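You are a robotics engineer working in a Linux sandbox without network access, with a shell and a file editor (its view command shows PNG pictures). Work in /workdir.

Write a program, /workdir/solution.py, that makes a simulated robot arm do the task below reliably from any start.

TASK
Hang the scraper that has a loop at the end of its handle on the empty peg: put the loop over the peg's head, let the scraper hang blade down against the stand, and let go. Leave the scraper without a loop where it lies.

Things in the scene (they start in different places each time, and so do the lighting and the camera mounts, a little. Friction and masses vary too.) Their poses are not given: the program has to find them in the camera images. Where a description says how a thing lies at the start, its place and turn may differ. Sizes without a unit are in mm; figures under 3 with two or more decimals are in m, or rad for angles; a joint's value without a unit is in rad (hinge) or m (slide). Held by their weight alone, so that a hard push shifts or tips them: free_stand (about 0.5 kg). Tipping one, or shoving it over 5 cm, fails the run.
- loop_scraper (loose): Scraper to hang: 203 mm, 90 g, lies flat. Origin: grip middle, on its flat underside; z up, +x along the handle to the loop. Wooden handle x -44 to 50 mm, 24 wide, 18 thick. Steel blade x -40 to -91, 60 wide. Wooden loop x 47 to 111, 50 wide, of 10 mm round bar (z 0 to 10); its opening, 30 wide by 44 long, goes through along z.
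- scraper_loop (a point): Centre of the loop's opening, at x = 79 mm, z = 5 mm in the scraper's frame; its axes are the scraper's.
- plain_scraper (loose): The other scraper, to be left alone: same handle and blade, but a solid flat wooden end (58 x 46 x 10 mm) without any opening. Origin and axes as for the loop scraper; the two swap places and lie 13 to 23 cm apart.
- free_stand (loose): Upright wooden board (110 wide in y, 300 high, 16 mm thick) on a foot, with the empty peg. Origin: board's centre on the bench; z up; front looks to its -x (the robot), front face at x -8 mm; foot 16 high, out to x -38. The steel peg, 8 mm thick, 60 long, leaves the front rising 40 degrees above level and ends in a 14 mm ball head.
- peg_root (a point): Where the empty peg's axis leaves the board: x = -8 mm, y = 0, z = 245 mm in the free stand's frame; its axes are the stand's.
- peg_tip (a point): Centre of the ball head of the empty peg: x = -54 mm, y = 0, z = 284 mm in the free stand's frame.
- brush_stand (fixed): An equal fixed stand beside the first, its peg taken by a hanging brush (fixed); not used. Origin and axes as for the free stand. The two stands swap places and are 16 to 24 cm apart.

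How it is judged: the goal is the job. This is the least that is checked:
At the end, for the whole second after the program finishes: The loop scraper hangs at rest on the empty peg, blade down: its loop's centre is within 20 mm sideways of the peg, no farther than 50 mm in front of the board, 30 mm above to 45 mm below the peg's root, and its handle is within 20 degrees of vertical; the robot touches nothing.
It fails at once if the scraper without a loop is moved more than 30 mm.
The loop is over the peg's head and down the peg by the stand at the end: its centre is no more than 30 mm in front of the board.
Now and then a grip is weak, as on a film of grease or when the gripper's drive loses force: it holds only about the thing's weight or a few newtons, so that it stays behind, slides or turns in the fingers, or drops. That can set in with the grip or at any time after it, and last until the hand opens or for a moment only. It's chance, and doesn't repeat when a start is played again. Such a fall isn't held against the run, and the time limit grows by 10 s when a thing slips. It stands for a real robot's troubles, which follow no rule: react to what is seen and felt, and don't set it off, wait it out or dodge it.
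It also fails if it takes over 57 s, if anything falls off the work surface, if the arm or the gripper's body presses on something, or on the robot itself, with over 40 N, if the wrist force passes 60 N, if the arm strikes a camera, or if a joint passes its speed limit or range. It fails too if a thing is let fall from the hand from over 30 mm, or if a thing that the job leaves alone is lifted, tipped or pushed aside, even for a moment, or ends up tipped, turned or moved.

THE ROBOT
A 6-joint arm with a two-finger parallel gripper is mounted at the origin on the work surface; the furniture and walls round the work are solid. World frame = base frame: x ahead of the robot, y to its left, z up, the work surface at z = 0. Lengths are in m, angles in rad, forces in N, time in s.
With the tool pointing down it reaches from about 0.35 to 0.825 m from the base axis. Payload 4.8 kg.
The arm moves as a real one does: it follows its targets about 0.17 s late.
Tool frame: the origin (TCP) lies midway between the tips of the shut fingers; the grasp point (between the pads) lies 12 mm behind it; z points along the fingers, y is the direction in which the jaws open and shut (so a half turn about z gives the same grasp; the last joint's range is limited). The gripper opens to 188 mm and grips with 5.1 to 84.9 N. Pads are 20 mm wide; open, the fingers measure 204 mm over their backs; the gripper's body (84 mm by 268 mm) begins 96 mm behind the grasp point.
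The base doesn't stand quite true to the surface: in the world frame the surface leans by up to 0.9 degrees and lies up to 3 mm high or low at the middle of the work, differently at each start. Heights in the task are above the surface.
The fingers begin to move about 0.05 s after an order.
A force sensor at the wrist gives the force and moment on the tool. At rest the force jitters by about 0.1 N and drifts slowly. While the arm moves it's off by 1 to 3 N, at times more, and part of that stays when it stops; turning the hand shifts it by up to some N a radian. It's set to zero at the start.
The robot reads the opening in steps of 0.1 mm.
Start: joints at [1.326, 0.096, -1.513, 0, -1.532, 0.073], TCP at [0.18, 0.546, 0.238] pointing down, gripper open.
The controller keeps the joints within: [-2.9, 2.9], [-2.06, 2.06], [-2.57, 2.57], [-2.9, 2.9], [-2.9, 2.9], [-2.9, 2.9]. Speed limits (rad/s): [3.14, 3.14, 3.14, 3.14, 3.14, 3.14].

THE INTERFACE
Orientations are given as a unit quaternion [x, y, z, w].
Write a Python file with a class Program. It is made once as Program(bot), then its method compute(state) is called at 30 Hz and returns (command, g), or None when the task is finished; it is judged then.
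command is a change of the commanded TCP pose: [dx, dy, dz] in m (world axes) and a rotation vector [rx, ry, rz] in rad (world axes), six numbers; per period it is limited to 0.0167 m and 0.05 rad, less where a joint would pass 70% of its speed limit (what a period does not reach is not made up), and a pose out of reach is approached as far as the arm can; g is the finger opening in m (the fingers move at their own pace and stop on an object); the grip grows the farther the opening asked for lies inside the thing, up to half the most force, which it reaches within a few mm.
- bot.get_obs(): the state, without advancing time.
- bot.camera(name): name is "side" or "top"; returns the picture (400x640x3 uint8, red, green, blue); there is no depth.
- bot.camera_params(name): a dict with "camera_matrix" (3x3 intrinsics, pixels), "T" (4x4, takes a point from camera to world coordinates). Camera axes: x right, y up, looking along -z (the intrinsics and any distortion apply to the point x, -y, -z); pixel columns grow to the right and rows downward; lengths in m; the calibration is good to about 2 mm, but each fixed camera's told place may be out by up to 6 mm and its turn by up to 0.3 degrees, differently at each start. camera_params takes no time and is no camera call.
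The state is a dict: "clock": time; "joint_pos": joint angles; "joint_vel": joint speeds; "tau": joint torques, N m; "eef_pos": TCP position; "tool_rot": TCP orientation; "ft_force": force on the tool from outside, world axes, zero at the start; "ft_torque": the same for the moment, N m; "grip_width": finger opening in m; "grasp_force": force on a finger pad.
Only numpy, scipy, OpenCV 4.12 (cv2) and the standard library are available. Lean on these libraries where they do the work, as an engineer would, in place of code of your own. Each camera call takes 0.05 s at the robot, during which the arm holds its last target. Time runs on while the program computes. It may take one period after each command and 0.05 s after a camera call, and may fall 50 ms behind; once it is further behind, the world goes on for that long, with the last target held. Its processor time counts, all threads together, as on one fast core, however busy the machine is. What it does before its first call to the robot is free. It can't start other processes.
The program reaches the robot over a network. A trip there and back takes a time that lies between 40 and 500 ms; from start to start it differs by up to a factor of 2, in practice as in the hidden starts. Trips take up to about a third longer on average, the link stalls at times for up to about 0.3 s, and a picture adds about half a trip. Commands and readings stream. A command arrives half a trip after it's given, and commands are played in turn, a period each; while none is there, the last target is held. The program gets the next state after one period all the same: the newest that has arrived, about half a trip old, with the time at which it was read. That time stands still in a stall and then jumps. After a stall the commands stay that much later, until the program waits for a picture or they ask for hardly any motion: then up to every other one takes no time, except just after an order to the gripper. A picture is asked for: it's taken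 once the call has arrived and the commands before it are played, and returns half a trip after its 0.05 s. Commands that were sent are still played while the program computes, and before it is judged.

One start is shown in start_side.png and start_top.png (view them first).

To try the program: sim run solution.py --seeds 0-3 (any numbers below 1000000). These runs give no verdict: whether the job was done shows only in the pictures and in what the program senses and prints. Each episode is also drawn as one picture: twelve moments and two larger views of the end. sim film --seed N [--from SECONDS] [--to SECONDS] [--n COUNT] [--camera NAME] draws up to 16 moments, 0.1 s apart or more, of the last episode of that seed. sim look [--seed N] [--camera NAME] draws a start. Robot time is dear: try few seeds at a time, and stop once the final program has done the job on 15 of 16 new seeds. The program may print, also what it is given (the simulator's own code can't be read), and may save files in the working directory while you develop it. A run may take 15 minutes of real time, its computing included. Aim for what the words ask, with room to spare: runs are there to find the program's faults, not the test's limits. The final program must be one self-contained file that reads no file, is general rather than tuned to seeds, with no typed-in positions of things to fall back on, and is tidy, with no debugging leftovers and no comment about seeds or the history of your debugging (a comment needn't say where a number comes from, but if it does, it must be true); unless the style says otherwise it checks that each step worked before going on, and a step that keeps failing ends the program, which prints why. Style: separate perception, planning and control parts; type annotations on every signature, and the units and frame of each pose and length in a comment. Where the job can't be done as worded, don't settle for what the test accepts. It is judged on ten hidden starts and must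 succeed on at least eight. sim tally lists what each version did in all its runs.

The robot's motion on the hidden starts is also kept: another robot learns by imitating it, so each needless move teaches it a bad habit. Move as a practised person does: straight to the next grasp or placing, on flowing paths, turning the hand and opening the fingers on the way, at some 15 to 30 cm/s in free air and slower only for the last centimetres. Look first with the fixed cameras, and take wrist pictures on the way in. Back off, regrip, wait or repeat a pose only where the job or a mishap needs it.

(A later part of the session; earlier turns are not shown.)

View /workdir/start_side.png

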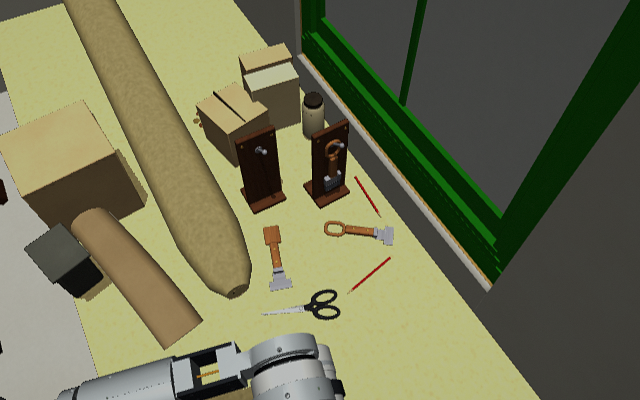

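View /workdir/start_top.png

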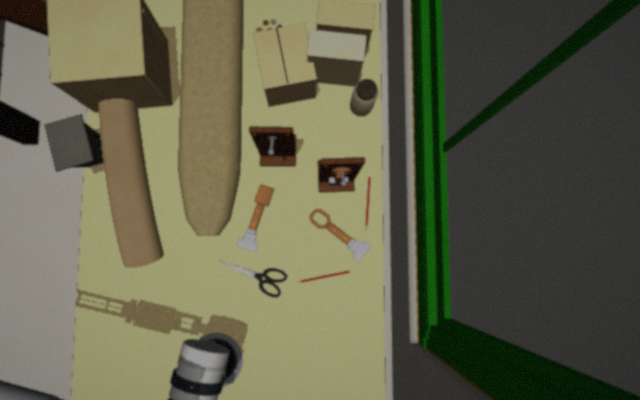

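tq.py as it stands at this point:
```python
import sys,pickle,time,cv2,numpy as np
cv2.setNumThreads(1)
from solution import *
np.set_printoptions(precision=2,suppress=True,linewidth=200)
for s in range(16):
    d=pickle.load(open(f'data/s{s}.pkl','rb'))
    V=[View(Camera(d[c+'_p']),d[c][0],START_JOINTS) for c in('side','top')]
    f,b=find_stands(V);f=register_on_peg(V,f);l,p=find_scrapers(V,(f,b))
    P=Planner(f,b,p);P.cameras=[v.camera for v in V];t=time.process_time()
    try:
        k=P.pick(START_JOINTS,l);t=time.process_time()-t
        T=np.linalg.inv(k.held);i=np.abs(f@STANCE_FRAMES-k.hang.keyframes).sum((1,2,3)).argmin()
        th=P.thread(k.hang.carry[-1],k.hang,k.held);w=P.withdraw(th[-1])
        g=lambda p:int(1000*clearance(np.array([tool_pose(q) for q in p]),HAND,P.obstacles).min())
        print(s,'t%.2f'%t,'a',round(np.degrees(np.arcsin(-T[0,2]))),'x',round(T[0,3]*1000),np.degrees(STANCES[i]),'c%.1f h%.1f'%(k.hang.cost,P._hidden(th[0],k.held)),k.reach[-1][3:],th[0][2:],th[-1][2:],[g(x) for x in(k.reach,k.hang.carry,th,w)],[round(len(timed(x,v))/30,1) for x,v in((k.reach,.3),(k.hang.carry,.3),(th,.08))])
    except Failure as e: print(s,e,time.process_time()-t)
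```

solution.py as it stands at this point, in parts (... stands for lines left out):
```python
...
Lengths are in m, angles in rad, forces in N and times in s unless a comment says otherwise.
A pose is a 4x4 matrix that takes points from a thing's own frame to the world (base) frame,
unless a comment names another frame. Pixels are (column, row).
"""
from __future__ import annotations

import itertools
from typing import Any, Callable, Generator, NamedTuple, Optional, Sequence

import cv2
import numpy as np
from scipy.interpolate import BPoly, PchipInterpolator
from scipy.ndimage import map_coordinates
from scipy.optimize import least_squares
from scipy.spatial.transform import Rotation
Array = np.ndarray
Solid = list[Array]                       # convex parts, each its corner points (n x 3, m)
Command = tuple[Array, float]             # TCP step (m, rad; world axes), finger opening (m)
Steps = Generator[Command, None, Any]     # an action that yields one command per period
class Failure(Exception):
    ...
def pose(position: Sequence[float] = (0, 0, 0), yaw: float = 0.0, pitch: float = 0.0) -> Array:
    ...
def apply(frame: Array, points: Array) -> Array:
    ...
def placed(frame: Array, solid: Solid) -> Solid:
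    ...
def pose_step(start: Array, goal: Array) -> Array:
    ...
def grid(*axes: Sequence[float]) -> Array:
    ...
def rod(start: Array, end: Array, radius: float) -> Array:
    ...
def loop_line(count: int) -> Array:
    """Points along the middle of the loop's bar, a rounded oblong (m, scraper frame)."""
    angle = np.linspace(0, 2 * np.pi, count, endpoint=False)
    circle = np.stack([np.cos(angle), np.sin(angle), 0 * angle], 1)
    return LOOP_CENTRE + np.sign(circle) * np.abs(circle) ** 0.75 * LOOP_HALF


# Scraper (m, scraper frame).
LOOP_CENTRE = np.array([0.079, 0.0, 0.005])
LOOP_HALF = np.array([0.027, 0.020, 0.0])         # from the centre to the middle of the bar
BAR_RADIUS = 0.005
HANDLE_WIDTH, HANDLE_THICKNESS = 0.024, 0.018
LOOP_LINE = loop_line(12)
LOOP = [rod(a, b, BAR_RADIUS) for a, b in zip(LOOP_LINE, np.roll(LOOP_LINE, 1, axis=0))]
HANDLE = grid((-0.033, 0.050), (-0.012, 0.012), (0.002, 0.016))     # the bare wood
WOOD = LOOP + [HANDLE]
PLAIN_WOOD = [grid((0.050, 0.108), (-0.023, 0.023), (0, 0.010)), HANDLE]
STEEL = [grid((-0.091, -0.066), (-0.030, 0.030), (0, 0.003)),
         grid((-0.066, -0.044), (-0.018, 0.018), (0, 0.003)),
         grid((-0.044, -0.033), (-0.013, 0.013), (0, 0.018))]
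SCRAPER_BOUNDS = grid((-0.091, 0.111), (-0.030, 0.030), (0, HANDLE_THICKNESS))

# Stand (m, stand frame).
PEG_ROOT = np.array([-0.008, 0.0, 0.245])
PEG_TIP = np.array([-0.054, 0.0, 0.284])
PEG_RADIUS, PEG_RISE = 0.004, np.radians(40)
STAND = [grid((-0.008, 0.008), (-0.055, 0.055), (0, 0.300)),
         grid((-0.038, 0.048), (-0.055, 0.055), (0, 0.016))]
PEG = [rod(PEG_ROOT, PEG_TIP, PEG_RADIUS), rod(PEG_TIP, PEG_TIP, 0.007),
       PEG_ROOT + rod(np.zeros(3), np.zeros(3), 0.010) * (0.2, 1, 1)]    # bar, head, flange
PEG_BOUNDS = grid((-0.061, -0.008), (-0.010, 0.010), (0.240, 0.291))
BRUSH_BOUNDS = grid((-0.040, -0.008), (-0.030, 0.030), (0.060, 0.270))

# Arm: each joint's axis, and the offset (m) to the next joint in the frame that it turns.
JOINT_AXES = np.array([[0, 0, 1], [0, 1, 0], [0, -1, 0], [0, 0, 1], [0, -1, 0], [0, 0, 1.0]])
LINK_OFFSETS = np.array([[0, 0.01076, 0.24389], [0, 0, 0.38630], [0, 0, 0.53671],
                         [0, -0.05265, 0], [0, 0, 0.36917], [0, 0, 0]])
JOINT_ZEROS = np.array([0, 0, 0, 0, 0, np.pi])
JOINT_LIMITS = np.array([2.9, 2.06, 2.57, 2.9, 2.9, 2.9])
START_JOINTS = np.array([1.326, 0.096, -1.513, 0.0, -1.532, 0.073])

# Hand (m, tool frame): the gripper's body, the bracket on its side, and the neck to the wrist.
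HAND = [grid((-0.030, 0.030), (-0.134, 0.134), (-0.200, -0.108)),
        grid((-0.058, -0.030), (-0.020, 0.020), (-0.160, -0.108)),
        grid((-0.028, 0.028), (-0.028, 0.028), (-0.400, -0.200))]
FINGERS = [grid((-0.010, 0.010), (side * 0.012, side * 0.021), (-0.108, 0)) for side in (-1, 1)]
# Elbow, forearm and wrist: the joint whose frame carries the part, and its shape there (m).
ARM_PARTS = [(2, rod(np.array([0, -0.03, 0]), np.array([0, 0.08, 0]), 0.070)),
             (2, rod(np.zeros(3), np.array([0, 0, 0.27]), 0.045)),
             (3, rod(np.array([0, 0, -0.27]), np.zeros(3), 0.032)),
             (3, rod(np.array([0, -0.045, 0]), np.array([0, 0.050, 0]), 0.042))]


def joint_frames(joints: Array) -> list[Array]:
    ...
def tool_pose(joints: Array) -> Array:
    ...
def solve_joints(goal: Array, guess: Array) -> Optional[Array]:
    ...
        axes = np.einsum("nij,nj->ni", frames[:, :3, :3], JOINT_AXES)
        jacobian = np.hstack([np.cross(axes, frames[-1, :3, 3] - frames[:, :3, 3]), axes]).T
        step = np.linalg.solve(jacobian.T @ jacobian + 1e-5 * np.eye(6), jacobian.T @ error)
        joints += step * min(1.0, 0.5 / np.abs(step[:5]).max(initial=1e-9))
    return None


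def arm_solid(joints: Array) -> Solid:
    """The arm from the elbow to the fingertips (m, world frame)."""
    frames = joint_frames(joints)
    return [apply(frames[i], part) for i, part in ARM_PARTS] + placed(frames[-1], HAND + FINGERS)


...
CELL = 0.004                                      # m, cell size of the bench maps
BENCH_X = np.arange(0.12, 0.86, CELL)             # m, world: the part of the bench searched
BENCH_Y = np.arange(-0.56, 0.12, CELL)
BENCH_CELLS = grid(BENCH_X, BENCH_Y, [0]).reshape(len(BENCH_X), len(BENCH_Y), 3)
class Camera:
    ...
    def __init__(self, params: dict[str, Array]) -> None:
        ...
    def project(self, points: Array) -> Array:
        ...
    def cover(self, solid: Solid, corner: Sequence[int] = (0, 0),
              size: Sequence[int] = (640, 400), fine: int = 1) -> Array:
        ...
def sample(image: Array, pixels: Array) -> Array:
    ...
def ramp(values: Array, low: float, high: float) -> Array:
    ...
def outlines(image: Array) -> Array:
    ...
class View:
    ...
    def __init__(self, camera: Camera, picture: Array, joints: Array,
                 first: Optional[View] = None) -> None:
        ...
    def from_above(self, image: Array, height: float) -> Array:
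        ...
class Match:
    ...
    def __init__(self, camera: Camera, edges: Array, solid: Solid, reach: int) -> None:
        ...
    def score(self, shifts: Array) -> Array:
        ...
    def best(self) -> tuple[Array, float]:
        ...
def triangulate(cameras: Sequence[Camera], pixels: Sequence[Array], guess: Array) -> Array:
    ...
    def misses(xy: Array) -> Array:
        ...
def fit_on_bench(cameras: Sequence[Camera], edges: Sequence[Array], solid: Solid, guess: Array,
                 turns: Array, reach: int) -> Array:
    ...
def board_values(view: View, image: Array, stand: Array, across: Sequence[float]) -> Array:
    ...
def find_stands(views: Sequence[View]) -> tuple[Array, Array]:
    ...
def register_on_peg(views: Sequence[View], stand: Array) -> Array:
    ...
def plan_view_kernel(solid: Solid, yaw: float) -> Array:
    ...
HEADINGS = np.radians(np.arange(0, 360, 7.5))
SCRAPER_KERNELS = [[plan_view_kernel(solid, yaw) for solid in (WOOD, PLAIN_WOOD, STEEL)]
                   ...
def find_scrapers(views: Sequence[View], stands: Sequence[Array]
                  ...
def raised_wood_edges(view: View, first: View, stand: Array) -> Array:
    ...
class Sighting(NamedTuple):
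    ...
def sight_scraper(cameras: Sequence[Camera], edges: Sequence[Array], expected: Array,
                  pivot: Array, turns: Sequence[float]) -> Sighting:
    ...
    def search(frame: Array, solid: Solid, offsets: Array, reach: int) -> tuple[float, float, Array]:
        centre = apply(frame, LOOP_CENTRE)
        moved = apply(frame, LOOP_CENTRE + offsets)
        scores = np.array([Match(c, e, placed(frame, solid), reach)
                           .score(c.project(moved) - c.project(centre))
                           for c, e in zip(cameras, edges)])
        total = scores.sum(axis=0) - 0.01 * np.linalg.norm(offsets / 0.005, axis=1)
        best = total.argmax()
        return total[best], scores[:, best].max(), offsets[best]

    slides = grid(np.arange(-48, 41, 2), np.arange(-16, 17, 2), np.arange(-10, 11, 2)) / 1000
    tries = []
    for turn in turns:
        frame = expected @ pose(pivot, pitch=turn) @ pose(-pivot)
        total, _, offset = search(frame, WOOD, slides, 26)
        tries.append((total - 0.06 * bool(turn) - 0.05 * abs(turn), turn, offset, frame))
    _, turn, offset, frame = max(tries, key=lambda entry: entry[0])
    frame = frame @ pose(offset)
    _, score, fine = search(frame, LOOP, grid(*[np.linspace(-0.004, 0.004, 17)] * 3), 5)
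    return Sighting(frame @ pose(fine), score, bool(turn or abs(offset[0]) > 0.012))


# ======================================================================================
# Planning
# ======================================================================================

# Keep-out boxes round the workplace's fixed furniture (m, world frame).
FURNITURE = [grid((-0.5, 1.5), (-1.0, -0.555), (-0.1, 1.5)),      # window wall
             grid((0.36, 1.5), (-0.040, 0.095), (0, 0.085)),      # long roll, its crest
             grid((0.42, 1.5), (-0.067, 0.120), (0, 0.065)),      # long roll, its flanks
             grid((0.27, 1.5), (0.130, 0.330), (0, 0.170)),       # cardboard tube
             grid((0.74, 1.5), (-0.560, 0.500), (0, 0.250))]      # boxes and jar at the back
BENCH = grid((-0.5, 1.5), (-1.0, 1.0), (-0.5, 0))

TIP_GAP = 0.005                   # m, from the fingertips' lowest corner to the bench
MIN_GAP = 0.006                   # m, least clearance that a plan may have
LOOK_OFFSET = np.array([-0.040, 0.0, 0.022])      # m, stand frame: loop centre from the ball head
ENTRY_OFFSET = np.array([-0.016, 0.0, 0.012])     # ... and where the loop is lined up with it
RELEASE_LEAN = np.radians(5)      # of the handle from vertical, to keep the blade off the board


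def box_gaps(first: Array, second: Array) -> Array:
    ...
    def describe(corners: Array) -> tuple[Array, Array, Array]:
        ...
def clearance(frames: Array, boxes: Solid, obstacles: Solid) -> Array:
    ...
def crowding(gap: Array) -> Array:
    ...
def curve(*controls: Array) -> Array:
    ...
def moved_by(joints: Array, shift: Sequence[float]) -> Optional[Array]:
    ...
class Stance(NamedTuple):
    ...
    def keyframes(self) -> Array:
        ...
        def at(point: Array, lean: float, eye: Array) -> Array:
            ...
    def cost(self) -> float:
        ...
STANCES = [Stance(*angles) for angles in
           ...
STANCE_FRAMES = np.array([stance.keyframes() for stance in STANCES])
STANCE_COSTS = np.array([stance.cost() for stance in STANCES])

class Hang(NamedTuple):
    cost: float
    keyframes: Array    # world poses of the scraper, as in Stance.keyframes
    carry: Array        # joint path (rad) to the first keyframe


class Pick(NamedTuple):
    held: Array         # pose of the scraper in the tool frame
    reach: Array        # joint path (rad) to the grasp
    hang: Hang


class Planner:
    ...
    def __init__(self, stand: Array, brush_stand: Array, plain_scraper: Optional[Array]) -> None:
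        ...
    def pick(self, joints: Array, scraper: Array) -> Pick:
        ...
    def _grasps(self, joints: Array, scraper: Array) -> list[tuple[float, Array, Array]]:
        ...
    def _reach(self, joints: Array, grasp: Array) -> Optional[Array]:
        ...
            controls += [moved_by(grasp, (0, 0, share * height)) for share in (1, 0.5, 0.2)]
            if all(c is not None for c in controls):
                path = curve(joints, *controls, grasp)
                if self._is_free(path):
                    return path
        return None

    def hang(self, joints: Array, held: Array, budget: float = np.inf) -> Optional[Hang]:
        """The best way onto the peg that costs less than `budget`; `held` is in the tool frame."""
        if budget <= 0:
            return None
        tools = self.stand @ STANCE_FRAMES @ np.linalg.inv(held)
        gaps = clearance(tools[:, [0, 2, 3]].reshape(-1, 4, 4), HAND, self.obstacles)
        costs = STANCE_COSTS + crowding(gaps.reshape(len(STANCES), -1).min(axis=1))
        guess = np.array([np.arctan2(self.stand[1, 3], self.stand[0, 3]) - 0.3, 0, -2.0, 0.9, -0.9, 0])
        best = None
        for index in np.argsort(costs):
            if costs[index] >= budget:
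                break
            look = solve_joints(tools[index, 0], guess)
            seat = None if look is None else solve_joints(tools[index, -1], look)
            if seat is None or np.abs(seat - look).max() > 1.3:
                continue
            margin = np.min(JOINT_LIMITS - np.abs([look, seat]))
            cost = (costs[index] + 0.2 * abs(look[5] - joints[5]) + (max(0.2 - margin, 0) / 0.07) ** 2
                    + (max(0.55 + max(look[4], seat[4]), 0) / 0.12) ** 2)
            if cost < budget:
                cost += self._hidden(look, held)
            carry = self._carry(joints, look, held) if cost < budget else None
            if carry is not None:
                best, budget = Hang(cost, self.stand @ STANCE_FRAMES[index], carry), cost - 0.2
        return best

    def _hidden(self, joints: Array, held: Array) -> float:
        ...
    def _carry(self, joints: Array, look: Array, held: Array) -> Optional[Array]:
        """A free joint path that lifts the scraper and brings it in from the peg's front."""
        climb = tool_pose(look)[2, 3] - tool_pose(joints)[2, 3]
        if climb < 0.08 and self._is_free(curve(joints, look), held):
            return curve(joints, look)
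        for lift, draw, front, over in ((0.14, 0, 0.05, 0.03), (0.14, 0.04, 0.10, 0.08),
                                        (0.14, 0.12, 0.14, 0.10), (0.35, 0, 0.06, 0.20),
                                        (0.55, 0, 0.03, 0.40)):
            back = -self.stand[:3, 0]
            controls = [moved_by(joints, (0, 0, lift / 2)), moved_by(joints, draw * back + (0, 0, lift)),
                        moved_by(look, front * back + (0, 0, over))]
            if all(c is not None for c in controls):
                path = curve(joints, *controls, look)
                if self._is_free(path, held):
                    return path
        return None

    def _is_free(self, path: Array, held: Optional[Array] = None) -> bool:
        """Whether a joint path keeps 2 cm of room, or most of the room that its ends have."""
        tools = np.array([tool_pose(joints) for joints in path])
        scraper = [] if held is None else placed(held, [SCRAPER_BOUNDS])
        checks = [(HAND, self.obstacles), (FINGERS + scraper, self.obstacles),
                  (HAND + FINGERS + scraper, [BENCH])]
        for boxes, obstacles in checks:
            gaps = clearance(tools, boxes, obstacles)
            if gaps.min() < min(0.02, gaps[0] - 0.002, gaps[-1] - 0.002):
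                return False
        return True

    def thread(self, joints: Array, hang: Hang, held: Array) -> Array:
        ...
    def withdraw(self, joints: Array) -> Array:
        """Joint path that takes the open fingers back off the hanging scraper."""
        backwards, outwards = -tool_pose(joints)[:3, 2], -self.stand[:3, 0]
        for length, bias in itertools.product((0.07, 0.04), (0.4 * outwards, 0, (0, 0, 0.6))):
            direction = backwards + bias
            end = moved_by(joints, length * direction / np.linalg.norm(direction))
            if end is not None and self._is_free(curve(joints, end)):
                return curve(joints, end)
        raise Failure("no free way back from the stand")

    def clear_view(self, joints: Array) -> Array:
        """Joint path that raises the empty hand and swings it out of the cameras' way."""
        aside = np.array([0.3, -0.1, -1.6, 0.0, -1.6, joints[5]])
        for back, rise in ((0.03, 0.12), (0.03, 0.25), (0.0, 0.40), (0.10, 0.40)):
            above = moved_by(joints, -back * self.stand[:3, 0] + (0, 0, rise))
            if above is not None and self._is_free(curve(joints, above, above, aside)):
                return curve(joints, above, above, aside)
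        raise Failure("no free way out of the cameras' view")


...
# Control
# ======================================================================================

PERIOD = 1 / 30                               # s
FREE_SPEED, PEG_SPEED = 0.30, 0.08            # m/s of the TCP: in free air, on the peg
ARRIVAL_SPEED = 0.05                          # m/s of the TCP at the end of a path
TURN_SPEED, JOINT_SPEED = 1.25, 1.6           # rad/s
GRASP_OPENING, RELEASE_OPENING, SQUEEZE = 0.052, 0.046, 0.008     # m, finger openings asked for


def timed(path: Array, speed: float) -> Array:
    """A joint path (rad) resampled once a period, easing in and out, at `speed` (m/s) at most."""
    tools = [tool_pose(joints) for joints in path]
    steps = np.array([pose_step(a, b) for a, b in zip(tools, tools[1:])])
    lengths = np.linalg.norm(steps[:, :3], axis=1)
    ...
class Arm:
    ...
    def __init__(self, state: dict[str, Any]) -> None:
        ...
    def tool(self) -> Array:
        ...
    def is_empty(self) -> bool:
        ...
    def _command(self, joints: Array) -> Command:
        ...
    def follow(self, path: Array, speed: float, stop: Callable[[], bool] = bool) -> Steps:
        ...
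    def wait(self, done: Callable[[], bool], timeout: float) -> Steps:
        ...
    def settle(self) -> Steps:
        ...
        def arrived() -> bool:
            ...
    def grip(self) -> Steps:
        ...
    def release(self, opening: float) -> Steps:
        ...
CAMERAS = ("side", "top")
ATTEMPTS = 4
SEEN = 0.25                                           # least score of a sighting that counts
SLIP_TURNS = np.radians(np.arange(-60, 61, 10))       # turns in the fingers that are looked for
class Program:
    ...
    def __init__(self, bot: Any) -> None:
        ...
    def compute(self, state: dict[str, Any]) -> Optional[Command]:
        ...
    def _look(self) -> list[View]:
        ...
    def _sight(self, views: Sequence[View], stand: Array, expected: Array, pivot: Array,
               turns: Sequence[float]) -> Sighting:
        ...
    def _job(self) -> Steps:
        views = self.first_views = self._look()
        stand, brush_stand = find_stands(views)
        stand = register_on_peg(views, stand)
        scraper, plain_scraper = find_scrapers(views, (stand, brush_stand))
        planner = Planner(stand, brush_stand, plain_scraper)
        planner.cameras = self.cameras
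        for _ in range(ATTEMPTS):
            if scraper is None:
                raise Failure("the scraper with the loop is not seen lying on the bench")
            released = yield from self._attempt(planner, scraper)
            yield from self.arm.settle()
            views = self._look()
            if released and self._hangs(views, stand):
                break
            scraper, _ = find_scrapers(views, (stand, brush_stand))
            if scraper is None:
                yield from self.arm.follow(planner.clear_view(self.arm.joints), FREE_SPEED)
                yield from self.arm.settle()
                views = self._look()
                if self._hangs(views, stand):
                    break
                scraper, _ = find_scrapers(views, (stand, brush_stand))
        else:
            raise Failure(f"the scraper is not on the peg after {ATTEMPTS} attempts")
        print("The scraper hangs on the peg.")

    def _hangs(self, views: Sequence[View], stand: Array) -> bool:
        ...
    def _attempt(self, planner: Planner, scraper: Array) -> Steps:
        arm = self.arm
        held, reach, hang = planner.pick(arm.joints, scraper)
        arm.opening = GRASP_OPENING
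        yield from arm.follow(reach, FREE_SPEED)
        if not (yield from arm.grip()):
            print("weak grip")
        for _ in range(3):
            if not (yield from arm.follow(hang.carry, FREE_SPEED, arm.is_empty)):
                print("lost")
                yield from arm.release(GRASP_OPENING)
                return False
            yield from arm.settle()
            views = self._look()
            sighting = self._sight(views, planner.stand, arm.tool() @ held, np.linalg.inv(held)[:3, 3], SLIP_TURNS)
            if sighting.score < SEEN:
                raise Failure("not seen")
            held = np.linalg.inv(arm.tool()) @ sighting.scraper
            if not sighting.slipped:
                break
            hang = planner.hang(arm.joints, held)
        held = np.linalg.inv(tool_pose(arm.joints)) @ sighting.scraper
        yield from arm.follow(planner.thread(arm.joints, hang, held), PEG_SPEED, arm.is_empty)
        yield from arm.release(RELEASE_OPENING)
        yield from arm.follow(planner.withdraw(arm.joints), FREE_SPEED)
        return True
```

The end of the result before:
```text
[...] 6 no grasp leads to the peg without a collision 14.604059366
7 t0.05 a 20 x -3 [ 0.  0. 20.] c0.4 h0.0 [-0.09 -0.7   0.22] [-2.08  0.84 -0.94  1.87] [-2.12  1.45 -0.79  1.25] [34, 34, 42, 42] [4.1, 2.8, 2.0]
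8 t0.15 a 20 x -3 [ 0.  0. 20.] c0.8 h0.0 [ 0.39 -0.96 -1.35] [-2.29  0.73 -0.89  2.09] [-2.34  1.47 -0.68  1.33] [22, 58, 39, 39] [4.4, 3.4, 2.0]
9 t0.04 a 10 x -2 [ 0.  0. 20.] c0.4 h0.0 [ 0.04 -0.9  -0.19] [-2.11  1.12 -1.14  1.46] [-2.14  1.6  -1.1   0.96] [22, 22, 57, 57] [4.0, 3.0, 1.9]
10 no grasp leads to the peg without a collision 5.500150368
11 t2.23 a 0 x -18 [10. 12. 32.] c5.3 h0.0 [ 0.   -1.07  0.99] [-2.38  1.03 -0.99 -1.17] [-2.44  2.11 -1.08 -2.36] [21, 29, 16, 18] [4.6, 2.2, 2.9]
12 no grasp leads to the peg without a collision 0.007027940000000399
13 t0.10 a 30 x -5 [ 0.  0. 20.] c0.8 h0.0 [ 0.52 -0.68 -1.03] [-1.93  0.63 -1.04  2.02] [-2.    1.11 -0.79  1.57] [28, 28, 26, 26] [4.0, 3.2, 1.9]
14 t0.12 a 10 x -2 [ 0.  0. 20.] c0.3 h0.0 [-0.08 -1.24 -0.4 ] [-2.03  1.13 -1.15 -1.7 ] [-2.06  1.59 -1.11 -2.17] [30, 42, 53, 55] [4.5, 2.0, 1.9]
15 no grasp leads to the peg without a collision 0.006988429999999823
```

```bash
cd /workdir; cat > tr.py <<'E'
import sys,pickle,time,cv2,numpy as np
from solution import *
np.set_printoptions(precision=3,suppress=True,linewidth=200)
for s in (6,10,15):
    d=pickle.load(open(f'data/s{s}.pkl','rb'))
    V=[View(Camera(d[c+'_p']),d[c][0],START_JOINTS) for c in('side','top')]
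    f,b=find_stands(V);f=register_on_peg(V,f);l,p=find_scrapers(V,(f,b))
    P=Planner(f,b,p);P.cameras=[v.camera for v in V]
    print(s,l[:2,3],p[:2,3],p[:2,0])
    for c,h,g in P._grasps(START_JOINTS,l)[:12]:
        T=np.linalg.inv(h)
        tools = f @ STANCE_FRAMES @ T
        gaps = clearance(tools[:, [0, 2, 3]].reshape(-1, 4, 4), HAND, P.obstacles).reshape(-1,3).min(1)
        guess = np.array([np.arctan2(f[1, 3], f[0, 3]) - 0.3, 0, -2.0, 0.9, -0.9, 0])
        L=[solve_joints(t[0],guess) for t in tools]; S=[None if a is None else solve_joints(t[3],a) for a,t in zip(L,tools)]
        ok=[i for i in np.argsort(STANCE_COSTS) if S[i] is not None and gaps[i]>.006]
        print('  %.1f'%c,round(np.degrees(np.arcsin(-T[0,2]))),round(T[0,3]*1000),g,'%.3f'%gaps.max(),sum(a is not None for a in L),sum(a is not None for a in S),len(ok),ok and (np.degrees(STANCES[ok[0]]),L[ok[0]][5],P._carry(g,L[ok[0]],h) is not None),P._reach(START_JOINTS,g) is not None)
E
python3 tr.py
```

```text
6 [ 0.465 -0.294] [ 0.424 -0.128] [ 0.994 -0.113]
  1.2 30 -5 [-0.792  0.406 -1.645  0.473 -1.37   0.94 ] 0.048 51 39 39 (array([ 0.,  0., 20.]), np.float64(-0.6443080439733331), True) False
  1.3 30 -5 [-0.792  0.406 -1.645  0.473 -1.37  -2.202] 0.032 42 39 39 (array([ 0.,  0., 20.]), np.float64(2.497284609616459), True) False
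  1.7 20 22 [-0.74   0.339 -1.691  0.333 -1.275  1.03 ] 0.058 49 39 39 (array([ 0.,  0., 20.]), np.float64(-0.8158110071747675), True) False
  1.8 30 20 [-0.827  0.435 -1.607  0.461 -1.392  0.916] 0.046 53 42 42 (array([ 0.,  0., 20.]), np.float64(-0.6118955493526177), True) False
  1.8 20 22 [-0.74   0.339 -1.691  0.333 -1.275 -2.112] 0.046 42 39 39 (array([ 0.,  0., 20.]), np.float64(2.3257816464150256), True) False
  1.9 30 20 [-0.827  0.435 -1.607  0.461 -1.392 -2.226] 0.030 42 39 39 (array([ 0.,  0., 20.]), np.float64(2.529697104237176), True) False
  2.2 20 -3 [-0.701  0.313 -1.722  0.341 -1.258  1.062] 0.060 44 37 37 (array([ 0.,  0., 20.]), np.float64(-0.8642812281668943), False) False
  2.3 20 -3 [-0.701  0.313 -1.722  0.341 -1.258 -2.08 ] 0.048 39 37 37 (array([ 0.,  0., 20.]), np.float64(2.2773114254228988), False) False
  2.8 30 -23 [-0.766  0.386 -1.671  0.481 -1.354  0.958] 0.050 50 39 39 (array([ 0.,  0., 20.]), np.float64(-0.6692974326942513), True) False
  2.8 10 23 [-0.641  0.261 -1.77   0.18  -1.171  1.178] 0.068 40 33 33 (array([ 0.,  0., 20.]), np.float64(-1.0992426790949859), False) False
  2.9 10 23 [-0.641  0.261 -1.77   0.18  -1.171 -1.964] 0.060 36 33 33 (array([ 0.,  0., 20.]), np.float64(2.0423499744948064), False) False
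  2.9 30 -23 [-0.766  0.386 -1.671  0.481 -1.354 -2.183] 0.037 42 39 39 (array([ 0.,  0., 20.]), np.float64(2.4722952208955427), True) False
10 [ 0.454 -0.324] [ 0.391 -0.123] [ 0.93  -0.367]
  0.1 30 -5 [-0.629 -0.17  -2.297  0.256 -0.518 -0.444] 0.036 37 31 31 (array([ 0.,  0., 20.]), np.float64(2.8184043522762376), True) False
  0.1 20 -3 [-0.593 -0.063 -2.159  0.114 -0.708 -0.292] 0.052 31 22 22 (array([10.,  0., 20.]), np.float64(2.184857235501351), True) False
  0.1 40 -6 [-0.689 -0.241 -2.405  0.595 -0.361 -0.808] 0.017 38 38 38 (array([10.,  0., 20.]), np.float64(2.568276437491267), True) False
  0.3 30 -5 [-0.629 -0.17  -2.297  0.256 -0.518  2.698] 0.048 46 32 32 (array([ 0.,  0., 20.]), np.float64(-0.32318830131355636), True) False
  0.3 40 -6 [-0.689 -0.241 -2.405  0.595 -0.361  2.333] 0.034 54 54 54 (array([ 0.,  0., 20.]), np.float64(-0.24275062268130165), True) False
  0.4 10 -2 [-0.566  0.065 -2.005  0.042 -0.9   -0.214] 0.066 23 17 17 (array([20.,  0., 20.]), np.float64(1.6132622224651865), False) False
  0.4 50 -8 [-0.837 -0.251 -2.479  1.313 -0.36   1.537] 0.021 54 54 54 (array([ 0.,  0., 20.]), np.float64(-0.1897984027292665), False) False
  0.5 50 -8 [-0.837 -0.251 -2.479  1.313 -0.36  -1.605] -0.000 32 32 0 [] False
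  0.8 30 -23 [-0.617 -0.121 -2.255  0.248 -0.509 -0.428] 0.037 35 28 28 (array([10.,  0., 20.]), np.float64(2.376735161931675), True) False
  0.8 30 20 [-0.646 -0.242 -2.356  0.266 -0.535 -0.466] 0.035 38 32 32 (array([ 0.,  0., 20.]), np.float64(2.835487682952582), True) False
  0.8 20 -21 [-0.584 -0.018 -2.115  0.11  -0.705 -0.281] 0.054 29 20 20 (array([20.,  0., 20.]), np.float64(1.8108049133032367), True) False
  0.8 40 -24 [-0.673 -0.188 -2.363  0.591 -0.345 -0.794] 0.019 38 38 38 (array([10.,  0., 20.]), np.float64(2.5498038526073543), True) False
15 [ 0.373 -0.273] [ 0.388 -0.131] [ 0.989 -0.148]
```

```bash
cd /workdir; cat > ed1.py <<'E'
s=open('solution.py').read()
def rep(a,b):
    global s
    assert s.count(a)==1,(s.count(a),a)
    s=s.replace(a,b)
def between(a,b,new):
    global s
    i=s.index(a);j=s.index(b,i);s=s[:i]+new+s[j:]
between("class Pick(NamedTuple)","    def hang(self",'''class Grasp(NamedTuple):
    cost: float
    tool: Array         # world pose of the TCP
    opening: float      # m, of the fingers as they come down
    held: Array         # pose of the scraper in the tool frame once they have shut


class Pick(NamedTuple):
    grasp: Grasp
    reach: Array        # joint path (rad) to the grasp
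    hang: Hang


class Planner:
    """Chooses the grasp and the way onto the peg together, and gives joint paths for them."""

    def __init__(self, cameras: Sequence[Camera], stand: Array, brush_stand: Array,
                 plain_scraper: Optional[Array]) -> None:
        self.cameras = cameras
        self.stand = stand      # world pose of the stand with the empty peg
        self.obstacles = (FURNITURE + placed(stand, STAND + [PEG_BOUNDS])       # m, world frame
                          + placed(brush_stand, STAND + [PEG_BOUNDS, BRUSH_BOUNDS]))
        if plain_scraper is not None:
            self.obstacles += placed(plain_scraper, PLAIN_WOOD + STEEL)

    def pick(self, joints: Array, scraper: Array) -> Pick:
        """The best way from `joints` to take the scraper lying at this world pose and hang it."""
        best, best_cost, patience = None, np.inf, 12
        guess = np.array([np.arctan2(scraper[1, 3], scraper[0, 3]), 0.1, -1.9, 0, -1.2, 0])
        for grasp in self._grasps(scraper):
            patience -= best is not None
            if grasp.cost + 0.4 > best_cost or not patience:
                break
            goal = solve_joints(grasp.tool, guess)
            reach = None if goal is None else self._reach(joints, goal, grasp.opening)
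            if reach is None:
                continue
            cost = grasp.cost + 0.1 * abs(goal[5] - joints[5])
            hang = self.hang(goal, grasp.held, best_cost - cost)
            if hang is not None:
                best, best_cost = Pick(grasp, reach, hang), cost + hang.cost
        if best is None:
            raise Failure("no grasp leads to the peg without a collision")
        return best

    def _grasps(self, scraper: Array) -> list[Grasp]:
        """Free grasps across the handle of the scraper at this world pose, best first.

        A hand that leans over the loop points down at the peg later, which suits the wrist.
        Where the gripper's long body has no room, it comes down to one side with the fingers
        wider apart, and shutting them slides the scraper over to it.
        """
        grasps = []
        for aside in np.linspace(-0.066, 0.066, 9):
            swept = np.array([scraper @ pose((0, share * aside, 0)) for share in (0, 0.5, 1)])
            room = clearance(swept, SCRAPER_BOUNDS, self.obstacles)
            if room.min() < min(room[0] - 0.002, 0.010):
                continue
            opening = GRASP_OPENING + 2 * abs(aside)
            options = grid(np.radians(np.arange(-10, 51, 10)), (0, -0.018, 0.025), (0, np.pi))
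            corners = PAD_HALF_WIDTH * np.sin(options[:, 0])
            in_scraper = np.array([
                pose((along - corner, 0, TIP_GAP + abs(corner)), pitch=np.pi + tilt) @ pose(yaw=flip)
                for (tilt, along, flip), corner in zip(options, corners)])
            tools = swept[-1] @ in_scraper
            costs = (crowding(clearance(tools, HAND + fingers(opening), self.obstacles))
                     + ((options[:, 0] - 0.55) / 0.6) ** 2 + 0.7 * (options[:, 1] != 0)
                     + 12 * np.sqrt(abs(aside)))
            grasps += [Grasp(cost, tool, opening, np.linalg.inv(frame))
                       for cost, tool, frame in zip(costs, tools, in_scraper) if np.isfinite(cost)]
        return sorted(grasps, key=lambda grasp: grasp.cost)

    def _reach(self, joints: Array, goal: Array, opening: float) -> Optional[Array]:
        """A free joint path that sweeps over and comes straight down on the grasp."""
        distance = np.linalg.norm(pose_step(tool_pose(joints), tool_pose(goal))[:3])
        direct = min(0.28, 0.7 * distance)
        for height, draw in ((direct, 0), (direct, 0.06), (0.28, 0.12), (0.28, 0.18), (0.45, 0.05)):
            controls = [moved_by(goal, (-out * draw, 0, up * height))
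                        for out, up in ((1, 1), (0.7, 0.5), (0, 0.2))]
            if all(c is not None for c in controls):
                path = curve(joints, *controls, goal)
                if self._is_free(path, fingers(opening)):
                    return path
        return None

''')
rep('''SCRAPER_BOUNDS = grid((-0.091, 0.111), (-0.030, 0.030), (0, HANDLE_THICKNESS))''',
'''SCRAPER_BOUNDS = [grid((-0.091, -0.044), (-0.030, 0.030), (0, 0.004)),
                  grid((-0.044, 0.111), (-0.025, 0.025), (0, HANDLE_THICKNESS))]''')
rep('''FINGERS = [grid((-0.010, 0.010), (side * 0.012, side * 0.021), (-0.108, 0)) for side in (-1, 1)]
''','''PAD_HALF_WIDTH, FINGER_THICKNESS = 0.010, 0.008
''')
rep('''def arm_solid(''','''def fingers(opening: float) -> Solid:
    """The two fingers (m, tool frame) at this opening (m)."""
    inner, outer = opening / 2, opening / 2 + FINGER_THICKNESS
    return [grid((-PAD_HALF_WIDTH, PAD_HALF_WIDTH), span, (-0.108, 0))
            for span in ((-outer, -inner), (inner, outer))]


def arm_solid(''')
rep('''    return [apply(frames[i], part) for i, part in ARM_PARTS] + placed(frames[-1], HAND + FINGERS)''',
'''    hand = placed(frames[-1], HAND + fingers(HANDLE_WIDTH))
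    return [apply(frames[i], part) for i, part in ARM_PARTS] + hand''')
rep('''        best = None
        for index in np.argsort(costs):
            if costs[index] >= budget:''','''        best, blocked = None, 0
        for index in np.argsort(costs):
            if costs[index] >= budget or blocked == 3:''')
rep('''            carry = self._carry(joints, look, held) if cost < budget else None
            if carry is not None:
''','''            if cost >= budget:
                continue
            carry = self._carry(joints, look, held)
            if carry is None:
                blocked += 1
            else:
''')
rep('''        if climb < 0.08 and self._is_free(curve(joints, look), held):''','''        load = fingers(HANDLE_WIDTH) + placed(held, SCRAPER_BOUNDS)
        if climb < 0.08 and self._is_free(curve(joints, look), load):''')
rep("self._is_free(path, held)","self._is_free(path, load)")
between("    def _is_free(","        for boxes, obstacles in checks",'''    def _is_free(self, path: Array, load: Solid) -> bool:
        """Whether a joint path keeps 2 cm of room, or most of the room that its ends have.

        `load` is the fingers and what they hold, as boxes (m, tool frame).
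        """
        tools = np.array([tool_pose(joints) for joints in path])
        checks = [(HAND, self.obstacles), (load, self.obstacles), (HAND + load, [BENCH])]
''')
rep("min(0.02, gaps[0] - 0.002, gaps[-1] - 0.002)","min(0.02, 0.8 * min(gaps[0], gaps[-1]), gaps[0] - 0.002)")
rep("self._is_free(curve(joints, end))","self._is_free(curve(joints, end), fingers(RELEASE_OPENING))")
rep('''            if above is not None and self._is_free(curve(joints, above, above, aside)):
                return curve(joints, above, above, aside)''','''            if above is not None:
                path = curve(joints, above, above, aside)
                if self._is_free(path, fingers(RELEASE_OPENING)):
                    return path''')
rep("GRASP_OPENING, RELEASE_OPENING, SQUEEZE = 0.052, 0.046, 0.008     # m, finger openings asked for\n","SQUEEZE = 0.008                               # m, the opening asked for to grip\n")
rep("TIP_GAP = 0.005 ","GRASP_OPENING, RELEASE_OPENING = 0.052, 0.046     # m, between the fingers\nTIP_GAP = 0.005 ")
rep('''             grid((0.74, 1.5)''','''             grid((0.38, 0.55), (-0.457, -0.436), (0, 0.008)),    # pencil by the wall
             grid((0.18, 0.27), (-0.395, -0.020), (0, 0.010)),    # pencil and scissors in front
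             grid((0.74, 1.5)''')
rep('''        planner = Planner(stand, brush_stand, plain_scraper)
        planner.cameras = self.cameras
''','''        planner = Planner(self.cameras, stand, brush_stand, plain_scraper)
''')
rep('''        held, reach, hang = planner.pick(arm.joints, scraper)
        arm.opening = GRASP_OPENING
''','''        grasp, reach, hang = planner.pick(arm.joints, scraper)
        arm.opening, held = grasp.opening, grasp.held
''')
open('solution.py','w').write(s)
E
python3 ed1.py; rm -r src
sed -i 's/P=Planner(f,b,p);P.cameras=\[v.camera for v in V\]/P=Planner([v.camera for v in V],f,b,p)/; s/k\.held/k.grasp.held/g; s/'"'x',round/'o',round(k.grasp.opening*1000),'x',round/" tq.py; OMP_NUM_THREADS=1 python3 tq.py
```

```text
0 t0.19 a 10 o 52 x -2 [10.  0. 20.] c1.0 h0.0 [ 0.1  -0.92 -0.51] [-2.39  0.98 -0.73  1.91] [-2.38  1.89 -0.77  0.9 ] [22, 22, 44, 48] [3.9, 3.3, 2.2]
1 no grasp leads to the peg without a collision 0.2187840700000001
2 t0.34 a 20 o 52 x -3 [10.  0. 20.] c1.7 h0.0 [-0.11 -1.39 -0.29] [-2.39  0.63 -0.88 -0.88] [-2.45  1.41 -0.64 -1.72] [26, 27, 38, 39] [4.1, 1.8, 2.0]
3 t0.27 a 20 o 52 x -3 [ 0.  0. 20.] c0.6 h0.0 [ 0.32 -0.83 -0.92] [-1.98  0.89 -1.06  1.71] [-2.03  1.39 -0.93  1.23] [22, 50, 42, 42] [4.3, 3.2, 1.9]
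4 t0.49 a 40 o 52 x -6 [0. 0. 8.] c1.2 h0.0 [ 0.88 -0.88  1.42] [-2.38  0.11 -0.82 -0.17] [-2.36  0.15 -0.5  -0.2 ] [22, 26, 27, 27] [4.7, 3.0, 1.7]
5 t0.05 a 0 o 52 x -18 [ 0.  0. 20.] c0.3 h0.0 [ 0.   -1.08  0.17] [-2.29  1.4  -1.06  1.25] [-2.21  1.93 -1.17  0.65] [27, 27, 69, 69] [3.8, 3.1, 1.9]
6 t1.84 a 30 o 184 x -5 [10.  0. 20.] c0.8 h0.0 [ 0.46 -1.36  0.88] [-2.16  0.57 -1.04 -0.98] [-2.24  1.07 -0.76 -1.48] [21, 45, 44, 44] [4.3, 2.5, 1.9]
7 t0.05 a 20 o 52 x -3 [ 0.  0. 20.] c0.4 h0.0 [-0.09 -0.7   0.22] [-2.08  0.84 -0.94  1.87] [-2.12  1.45 -0.79  1.25] [34, 34, 42, 42] [4.1, 2.8, 2.0]
8 t0.34 a 20 o 52 x -3 [ 0.  0. 20.] c0.6 h0.0 [ 0.39 -0.96  1.79] [-2.29  0.73 -0.89 -1.05] [-2.34  1.47 -0.68 -1.82] [24, 41, 39, 39] [4.1, 2.9, 2.0]
9 t0.04 a 20 o 52 x -3 [ 0.  0. 20.] c0.5 h0.0 [ 0.1  -0.71 -0.27] [-2.03  0.89 -1.11  1.69] [-2.1   1.37 -0.97  1.21] [14, 14, 42, 42] [4.0, 3.0, 1.9]
10 t0.43 a 40 o 52 x -6 [0. 0. 8.] c1.3 h0.0 [ 0.6  -0.36  2.33] [-2.4   0.22 -0.88 -0.34] [-2.39  0.28 -0.55 -0.39] [58, 58, 27, 27] [4.8, 3.4, 1.7]
11 t0.85 a 20 o 52 x -21 [ 0. 12. 20.] c2.9 h0.0 [ 0.25 -1.33  0.7 ] [-2.38  0.66 -0.77 -0.63] [-2.41  1.64 -0.48 -1.66] [20, 20, 29, 29] [4.3, 2.5, 2.1]
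12 no grasp leads to the peg without a collision 0.00891615000000101
13 t0.16 a 20 o 52 x -3 [ 0.  0. 20.] c0.6 h0.0 [ 0.27 -0.79 -0.75] [-2.02  0.87 -1.    1.78] [-2.07  1.42 -0.86  1.24] [22, 34, 42, 42] [4.0, 3.2, 1.9]
14 t0.11 a 20 o 52 x -3 [ 0.  0. 20.] c0.3 h0.0 [-0.13 -1.4  -0.35] [-1.96  0.9  -1.11 -1.48] [-2.02  1.37 -0.99 -1.93] [25, 36, 54, 54] [4.1, 2.0, 1.9]
15 no grasp leads to the peg without a collision 0.15069034999999964
```

```bash
cd /workdir; head -8 ed1.py > edh.py; cat > ed2.py <<'E'
exec(open('edh.py').read())
between("    def _grasps(","    def _reach(",'''    def _grasps(self, scraper: Array) -> Iterator[Grasp]:
        """Free grasps across the handle of the scraper at this world pose, best first.

        Where the gripper's long body has no room over the scraper, it comes down turned or to
        one side with the fingers wider apart, and shutting them slides the scraper into line.
        """
        offsets = sorted((2.0 * bool(aside or turn) + 60 * abs(aside) + 4 * abs(turn), aside, turn)
                         for aside, turn in grid(0.02 * np.arange(-3, 4), np.radians(range(-45, 46, 15))))
        waiting: list[Grasp] = []
        for cost, aside, turn in offsets:
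            while waiting and waiting[0].cost < cost:
                yield waiting.pop(0)
            waiting += self._offset_grasps(scraper, aside, turn, cost)
            waiting.sort(key=lambda grasp: grasp.cost)
        yield from waiting

    def _offset_grasps(self, scraper: Array, aside: float, turn: float, cost: float) -> list[Grasp]:
        """Free grasps that slide the scraper by `aside` (m, along its y) and `turn` (rad).

        A hand that leans over the loop points down at the peg later, which suits the wrist.
        """
        opening = GRASP_OPENING / np.cos(turn) + 2 * PAD_HALF_WIDTH * abs(np.tan(turn)) + 2 * abs(aside)
        grasps = []
        for along in (0, -0.018, 0.025) if opening < MAX_OPENING else ():
            swept = np.array([scraper @ pose((along, 0, 0), share * turn) @ pose((-along, share * aside, 0))
                              for share in (0, 0.33, 0.67, 1)])
            room = clearance(swept, SCRAPER_BOUNDS, self.obstacles)
            if room.min() < min(room[0] - 0.002, 0.010):
                continue
            options = grid(np.radians(range(-10, 51, 10)), (0, np.pi))
            corners = PAD_HALF_WIDTH * np.sin(options[:, 0])
            in_scraper = np.array([
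                pose((along - corner, 0, TIP_GAP + abs(corner)), pitch=np.pi + tilt) @ pose(yaw=flip)
                for (tilt, flip), corner in zip(options, corners)])
            tools = swept[-1] @ in_scraper
            half = opening / 2 + FINGER_THICKNESS
            jaws = grid((-PAD_HALF_WIDTH, PAD_HALF_WIDTH), (-half, half), (-0.108, 0))
            costs = (cost + 0.7 * bool(along) + ((options[:, 0] - 0.5) / 0.6) ** 2
                     + crowding(clearance(tools, HAND, self.obstacles))
                     + 0.2 * crowding(clearance(tools, [jaws], self.obstacles)))
            grasps += [Grasp(total, tool, opening, np.linalg.inv(frame))
                       for total, tool, frame in zip(costs, tools, in_scraper) if np.isfinite(total)]
        return grasps

''')
rep("Generator, NamedTuple","Generator, Iterator, NamedTuple")
rep("PAD_HALF_WIDTH, FINGER_THICKNESS = 0.010, 0.008","PAD_HALF_WIDTH, FINGER_THICKNESS, MAX_OPENING = 0.010, 0.008, 0.188")
rep('''             grid((0.18, 0.27), (-0.395, -0.020), (0, 0.010)),    # pencil and scissors in front
''','''             grid((0.22, 0.26), (-0.395, -0.230), (0, 0.008)),    # pencil in front
             grid((0.17, 0.27), (-0.210, -0.020), (0, 0.010)),    # scissors
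''')
between("        for height, draw in","            if all(c",'''        for height, draw in ((direct, 0), (direct, 0.06), (0.28, 0.12), (0.28, 0.20), (0.45, 0.05)):
            controls = [moved_by(goal, (-out * draw, left * draw, up * height))
                        for out, left, up in ((1, 0, 1), (1, 0.3, 0.5), (0, 0, 0.2))]
''')
open('solution.py','w').write(s)
E
python3 ed2.py; OMP_NUM_THREADS=1 python3 tq.py
cat > tr.py <<'E'
import sys,pickle,time,cv2,numpy as np
from solution import *
np.set_printoptions(precision=3,suppress=True,linewidth=200)
o=Planner._is_free
def f2(self,path,load):
    tools = np.array([tool_pose(joints) for joints in path])
    for bx in(HAND,load):
        G=np.array([[clearance(tools,[h],[ob]) for ob in self.obstacles] for h in bx]);print('   ',np.array(np.unravel_index(G.argmin(),G.shape)),G.min().round(3),G[...,-1].min().round(3),end='')
    print()
    return o(self,path,load)
Planner._is_free=f2
for s in (6,):
    d=pickle.load(open(f'data/s{s}.pkl','rb'))
    V=[View(Camera(d[c+'_p']),d[c][0],START_JOINTS) for c in('side','top')]
    f,b=find_stands(V);f=register_on_peg(V,f);l,p=find_scrapers(V,(f,b))
    P=Planner([v.camera for v in V],f,b,p)
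    P._reach(START_JOINTS,np.array([-0.792,0.406,-1.645,0.473,-1.37,0.94]),.052)
E
python3 tr.py
```

```text
0 t0.17 a 10 o 52 x -2 [10.  0. 20.] c1.0 h0.0 [ 0.1  -0.92 -0.51] [-2.39  0.98 -0.73  1.91] [-2.38  1.89 -0.77  0.9 ] [22, 22, 44, 48] [3.9, 3.3, 2.2]
1 t0.70 a -10 o 72 x 2 [-10.   0.  20.] c0.6 h0.0 [ 0.16 -0.97 -0.95] [-2.26  1.5  -1.35 -2.11] [-2.2   1.89 -1.47 -2.57] [29, 27, 51, 60] [4.2, 2.0, 1.8]
2 t0.33 a 20 o 52 x -3 [10.  0. 20.] c1.7 h0.0 [-0.11 -1.39 -0.29] [-2.39  0.63 -0.88 -0.88] [-2.45  1.41 -0.64 -1.72] [24, 27, 38, 39] [4.1, 1.8, 2.0]
3 t0.20 a 20 o 52 x -3 [ 0.  0. 20.] c0.6 h0.0 [ 0.32 -0.83 -0.92] [-1.98  0.89 -1.06  1.71] [-2.03  1.39 -0.93  1.23] [22, 50, 42, 42] [4.3, 3.2, 1.9]
4 t0.44 a 40 o 52 x -6 [0. 0. 8.] c1.2 h0.0 [ 0.88 -0.88  1.42] [-2.38  0.11 -0.82 -0.17] [-2.36  0.15 -0.5  -0.2 ] [27, 26, 27, 27] [4.7, 3.0, 1.7]
5 t0.04 a 0 o 52 x 0 [ 0.  0. 20.] c0.3 h0.0 [ 0.   -1.08  0.17] [-2.27  1.38 -1.05  1.3 ] [-2.22  1.92 -1.15  0.7 ] [27, 27, 68, 68] [3.7, 3.1, 1.9]
6 t0.18 a 20 o 52 x 22 [ 0.  0. 20.] c0.6 h0.0 [ 0.33 -1.27  1.03] [-2.31  0.59 -0.85 -0.82] [-2.4   1.37 -0.57 -1.62] [19, 20, 52, 52] [4.5, 2.8, 1.9]
7 t0.03 a 20 o 52 x -3 [ 0.  0. 20.] c0.4 h0.0 [-0.09 -0.7   0.22] [-2.08  0.84 -0.94  1.87] [-2.12  1.45 -0.79  1.25] [34, 34, 42, 42] [4.1, 2.8, 2.0]
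8 t0.30 a 20 o 52 x -3 [ 0.  0. 20.] c0.6 h0.0 [ 0.39 -0.96  1.79] [-2.29  0.73 -0.89 -1.05] [-2.34  1.47 -0.68 -1.82] [26, 41, 39, 39] [4.1, 2.9, 2.0]
9 t0.03 a 0 o 52 x 0 [ 0.  0. 20.] c0.3 h0.0 [ 0.   -1.08 -0.15] [-2.17  1.33 -1.22  1.23] [-2.14  1.77 -1.26  0.75] [21, 20, 64, 67] [4.0, 3.0, 1.9]
10 t0.36 a 20 o 52 x -3 [20.  0. 20.] c1.9 h0.0 [ 0.11 -0.71 -0.29] [-2.32  0.83 -1.14  1.85] [-2.38  1.34 -0.97  1.29] [45, 22, 47, 48] [4.5, 2.8, 1.8]
11 t0.83 a 20 o 52 x -21 [ 0. 12. 20.] c2.9 h0.0 [ 0.25 -1.33  0.7 ] [-2.38  0.66 -0.77 -0.63] [-2.41  1.64 -0.48 -1.66] [23, 20, 29, 29] [4.3, 2.5, 2.1]
12 t1.66 a 10 o 99 x 23 [ 0.  0. 32.] c0.6 h0.0 [ 0.19 -1.05  1.73] [-2.05  0.74 -0.97 -1.13] [-2.2   1.72 -0.9  -2.14] [28, 28, 55, 62] [4.1, 2.7, 2.6]
13 t0.15 a 20 o 52 x -3 [ 0.  0. 20.] c0.6 h0.0 [ 0.27 -0.79 -0.75] [-2.02  0.87 -1.    1.78] [-2.07  1.42 -0.86  1.24] [22, 34, 42, 42] [4.0, 3.2, 1.9]
14 t0.09 a 20 o 52 x -3 [ 0.  0. 20.] c0.3 h0.0 [-0.13 -1.4  -0.35] [-1.96  0.9  -1.11 -1.48] [-2.02  1.37 -0.99 -1.93] [27, 36, 54, 54] [4.1, 2.0, 1.9]
15 no grasp leads to the peg without a collision 4.217043188
    [ 0  8 17] -0.029 0.02    [ 0 10 16] -0.013 0.065
    [ 0  8 16] -0.02 0.02    [ 0 10 14] 0.02 0.065
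    [ 0 10 15] -0.001 0.02    [ 0 10 13] 0.047 0.065
    [ 0 10 14] 0.009 0.02    [1 3 5] 0.063 0.065
    [ 0 13 24] -0.001 0.02    [ 0 10 16] 0.009 0.065
```

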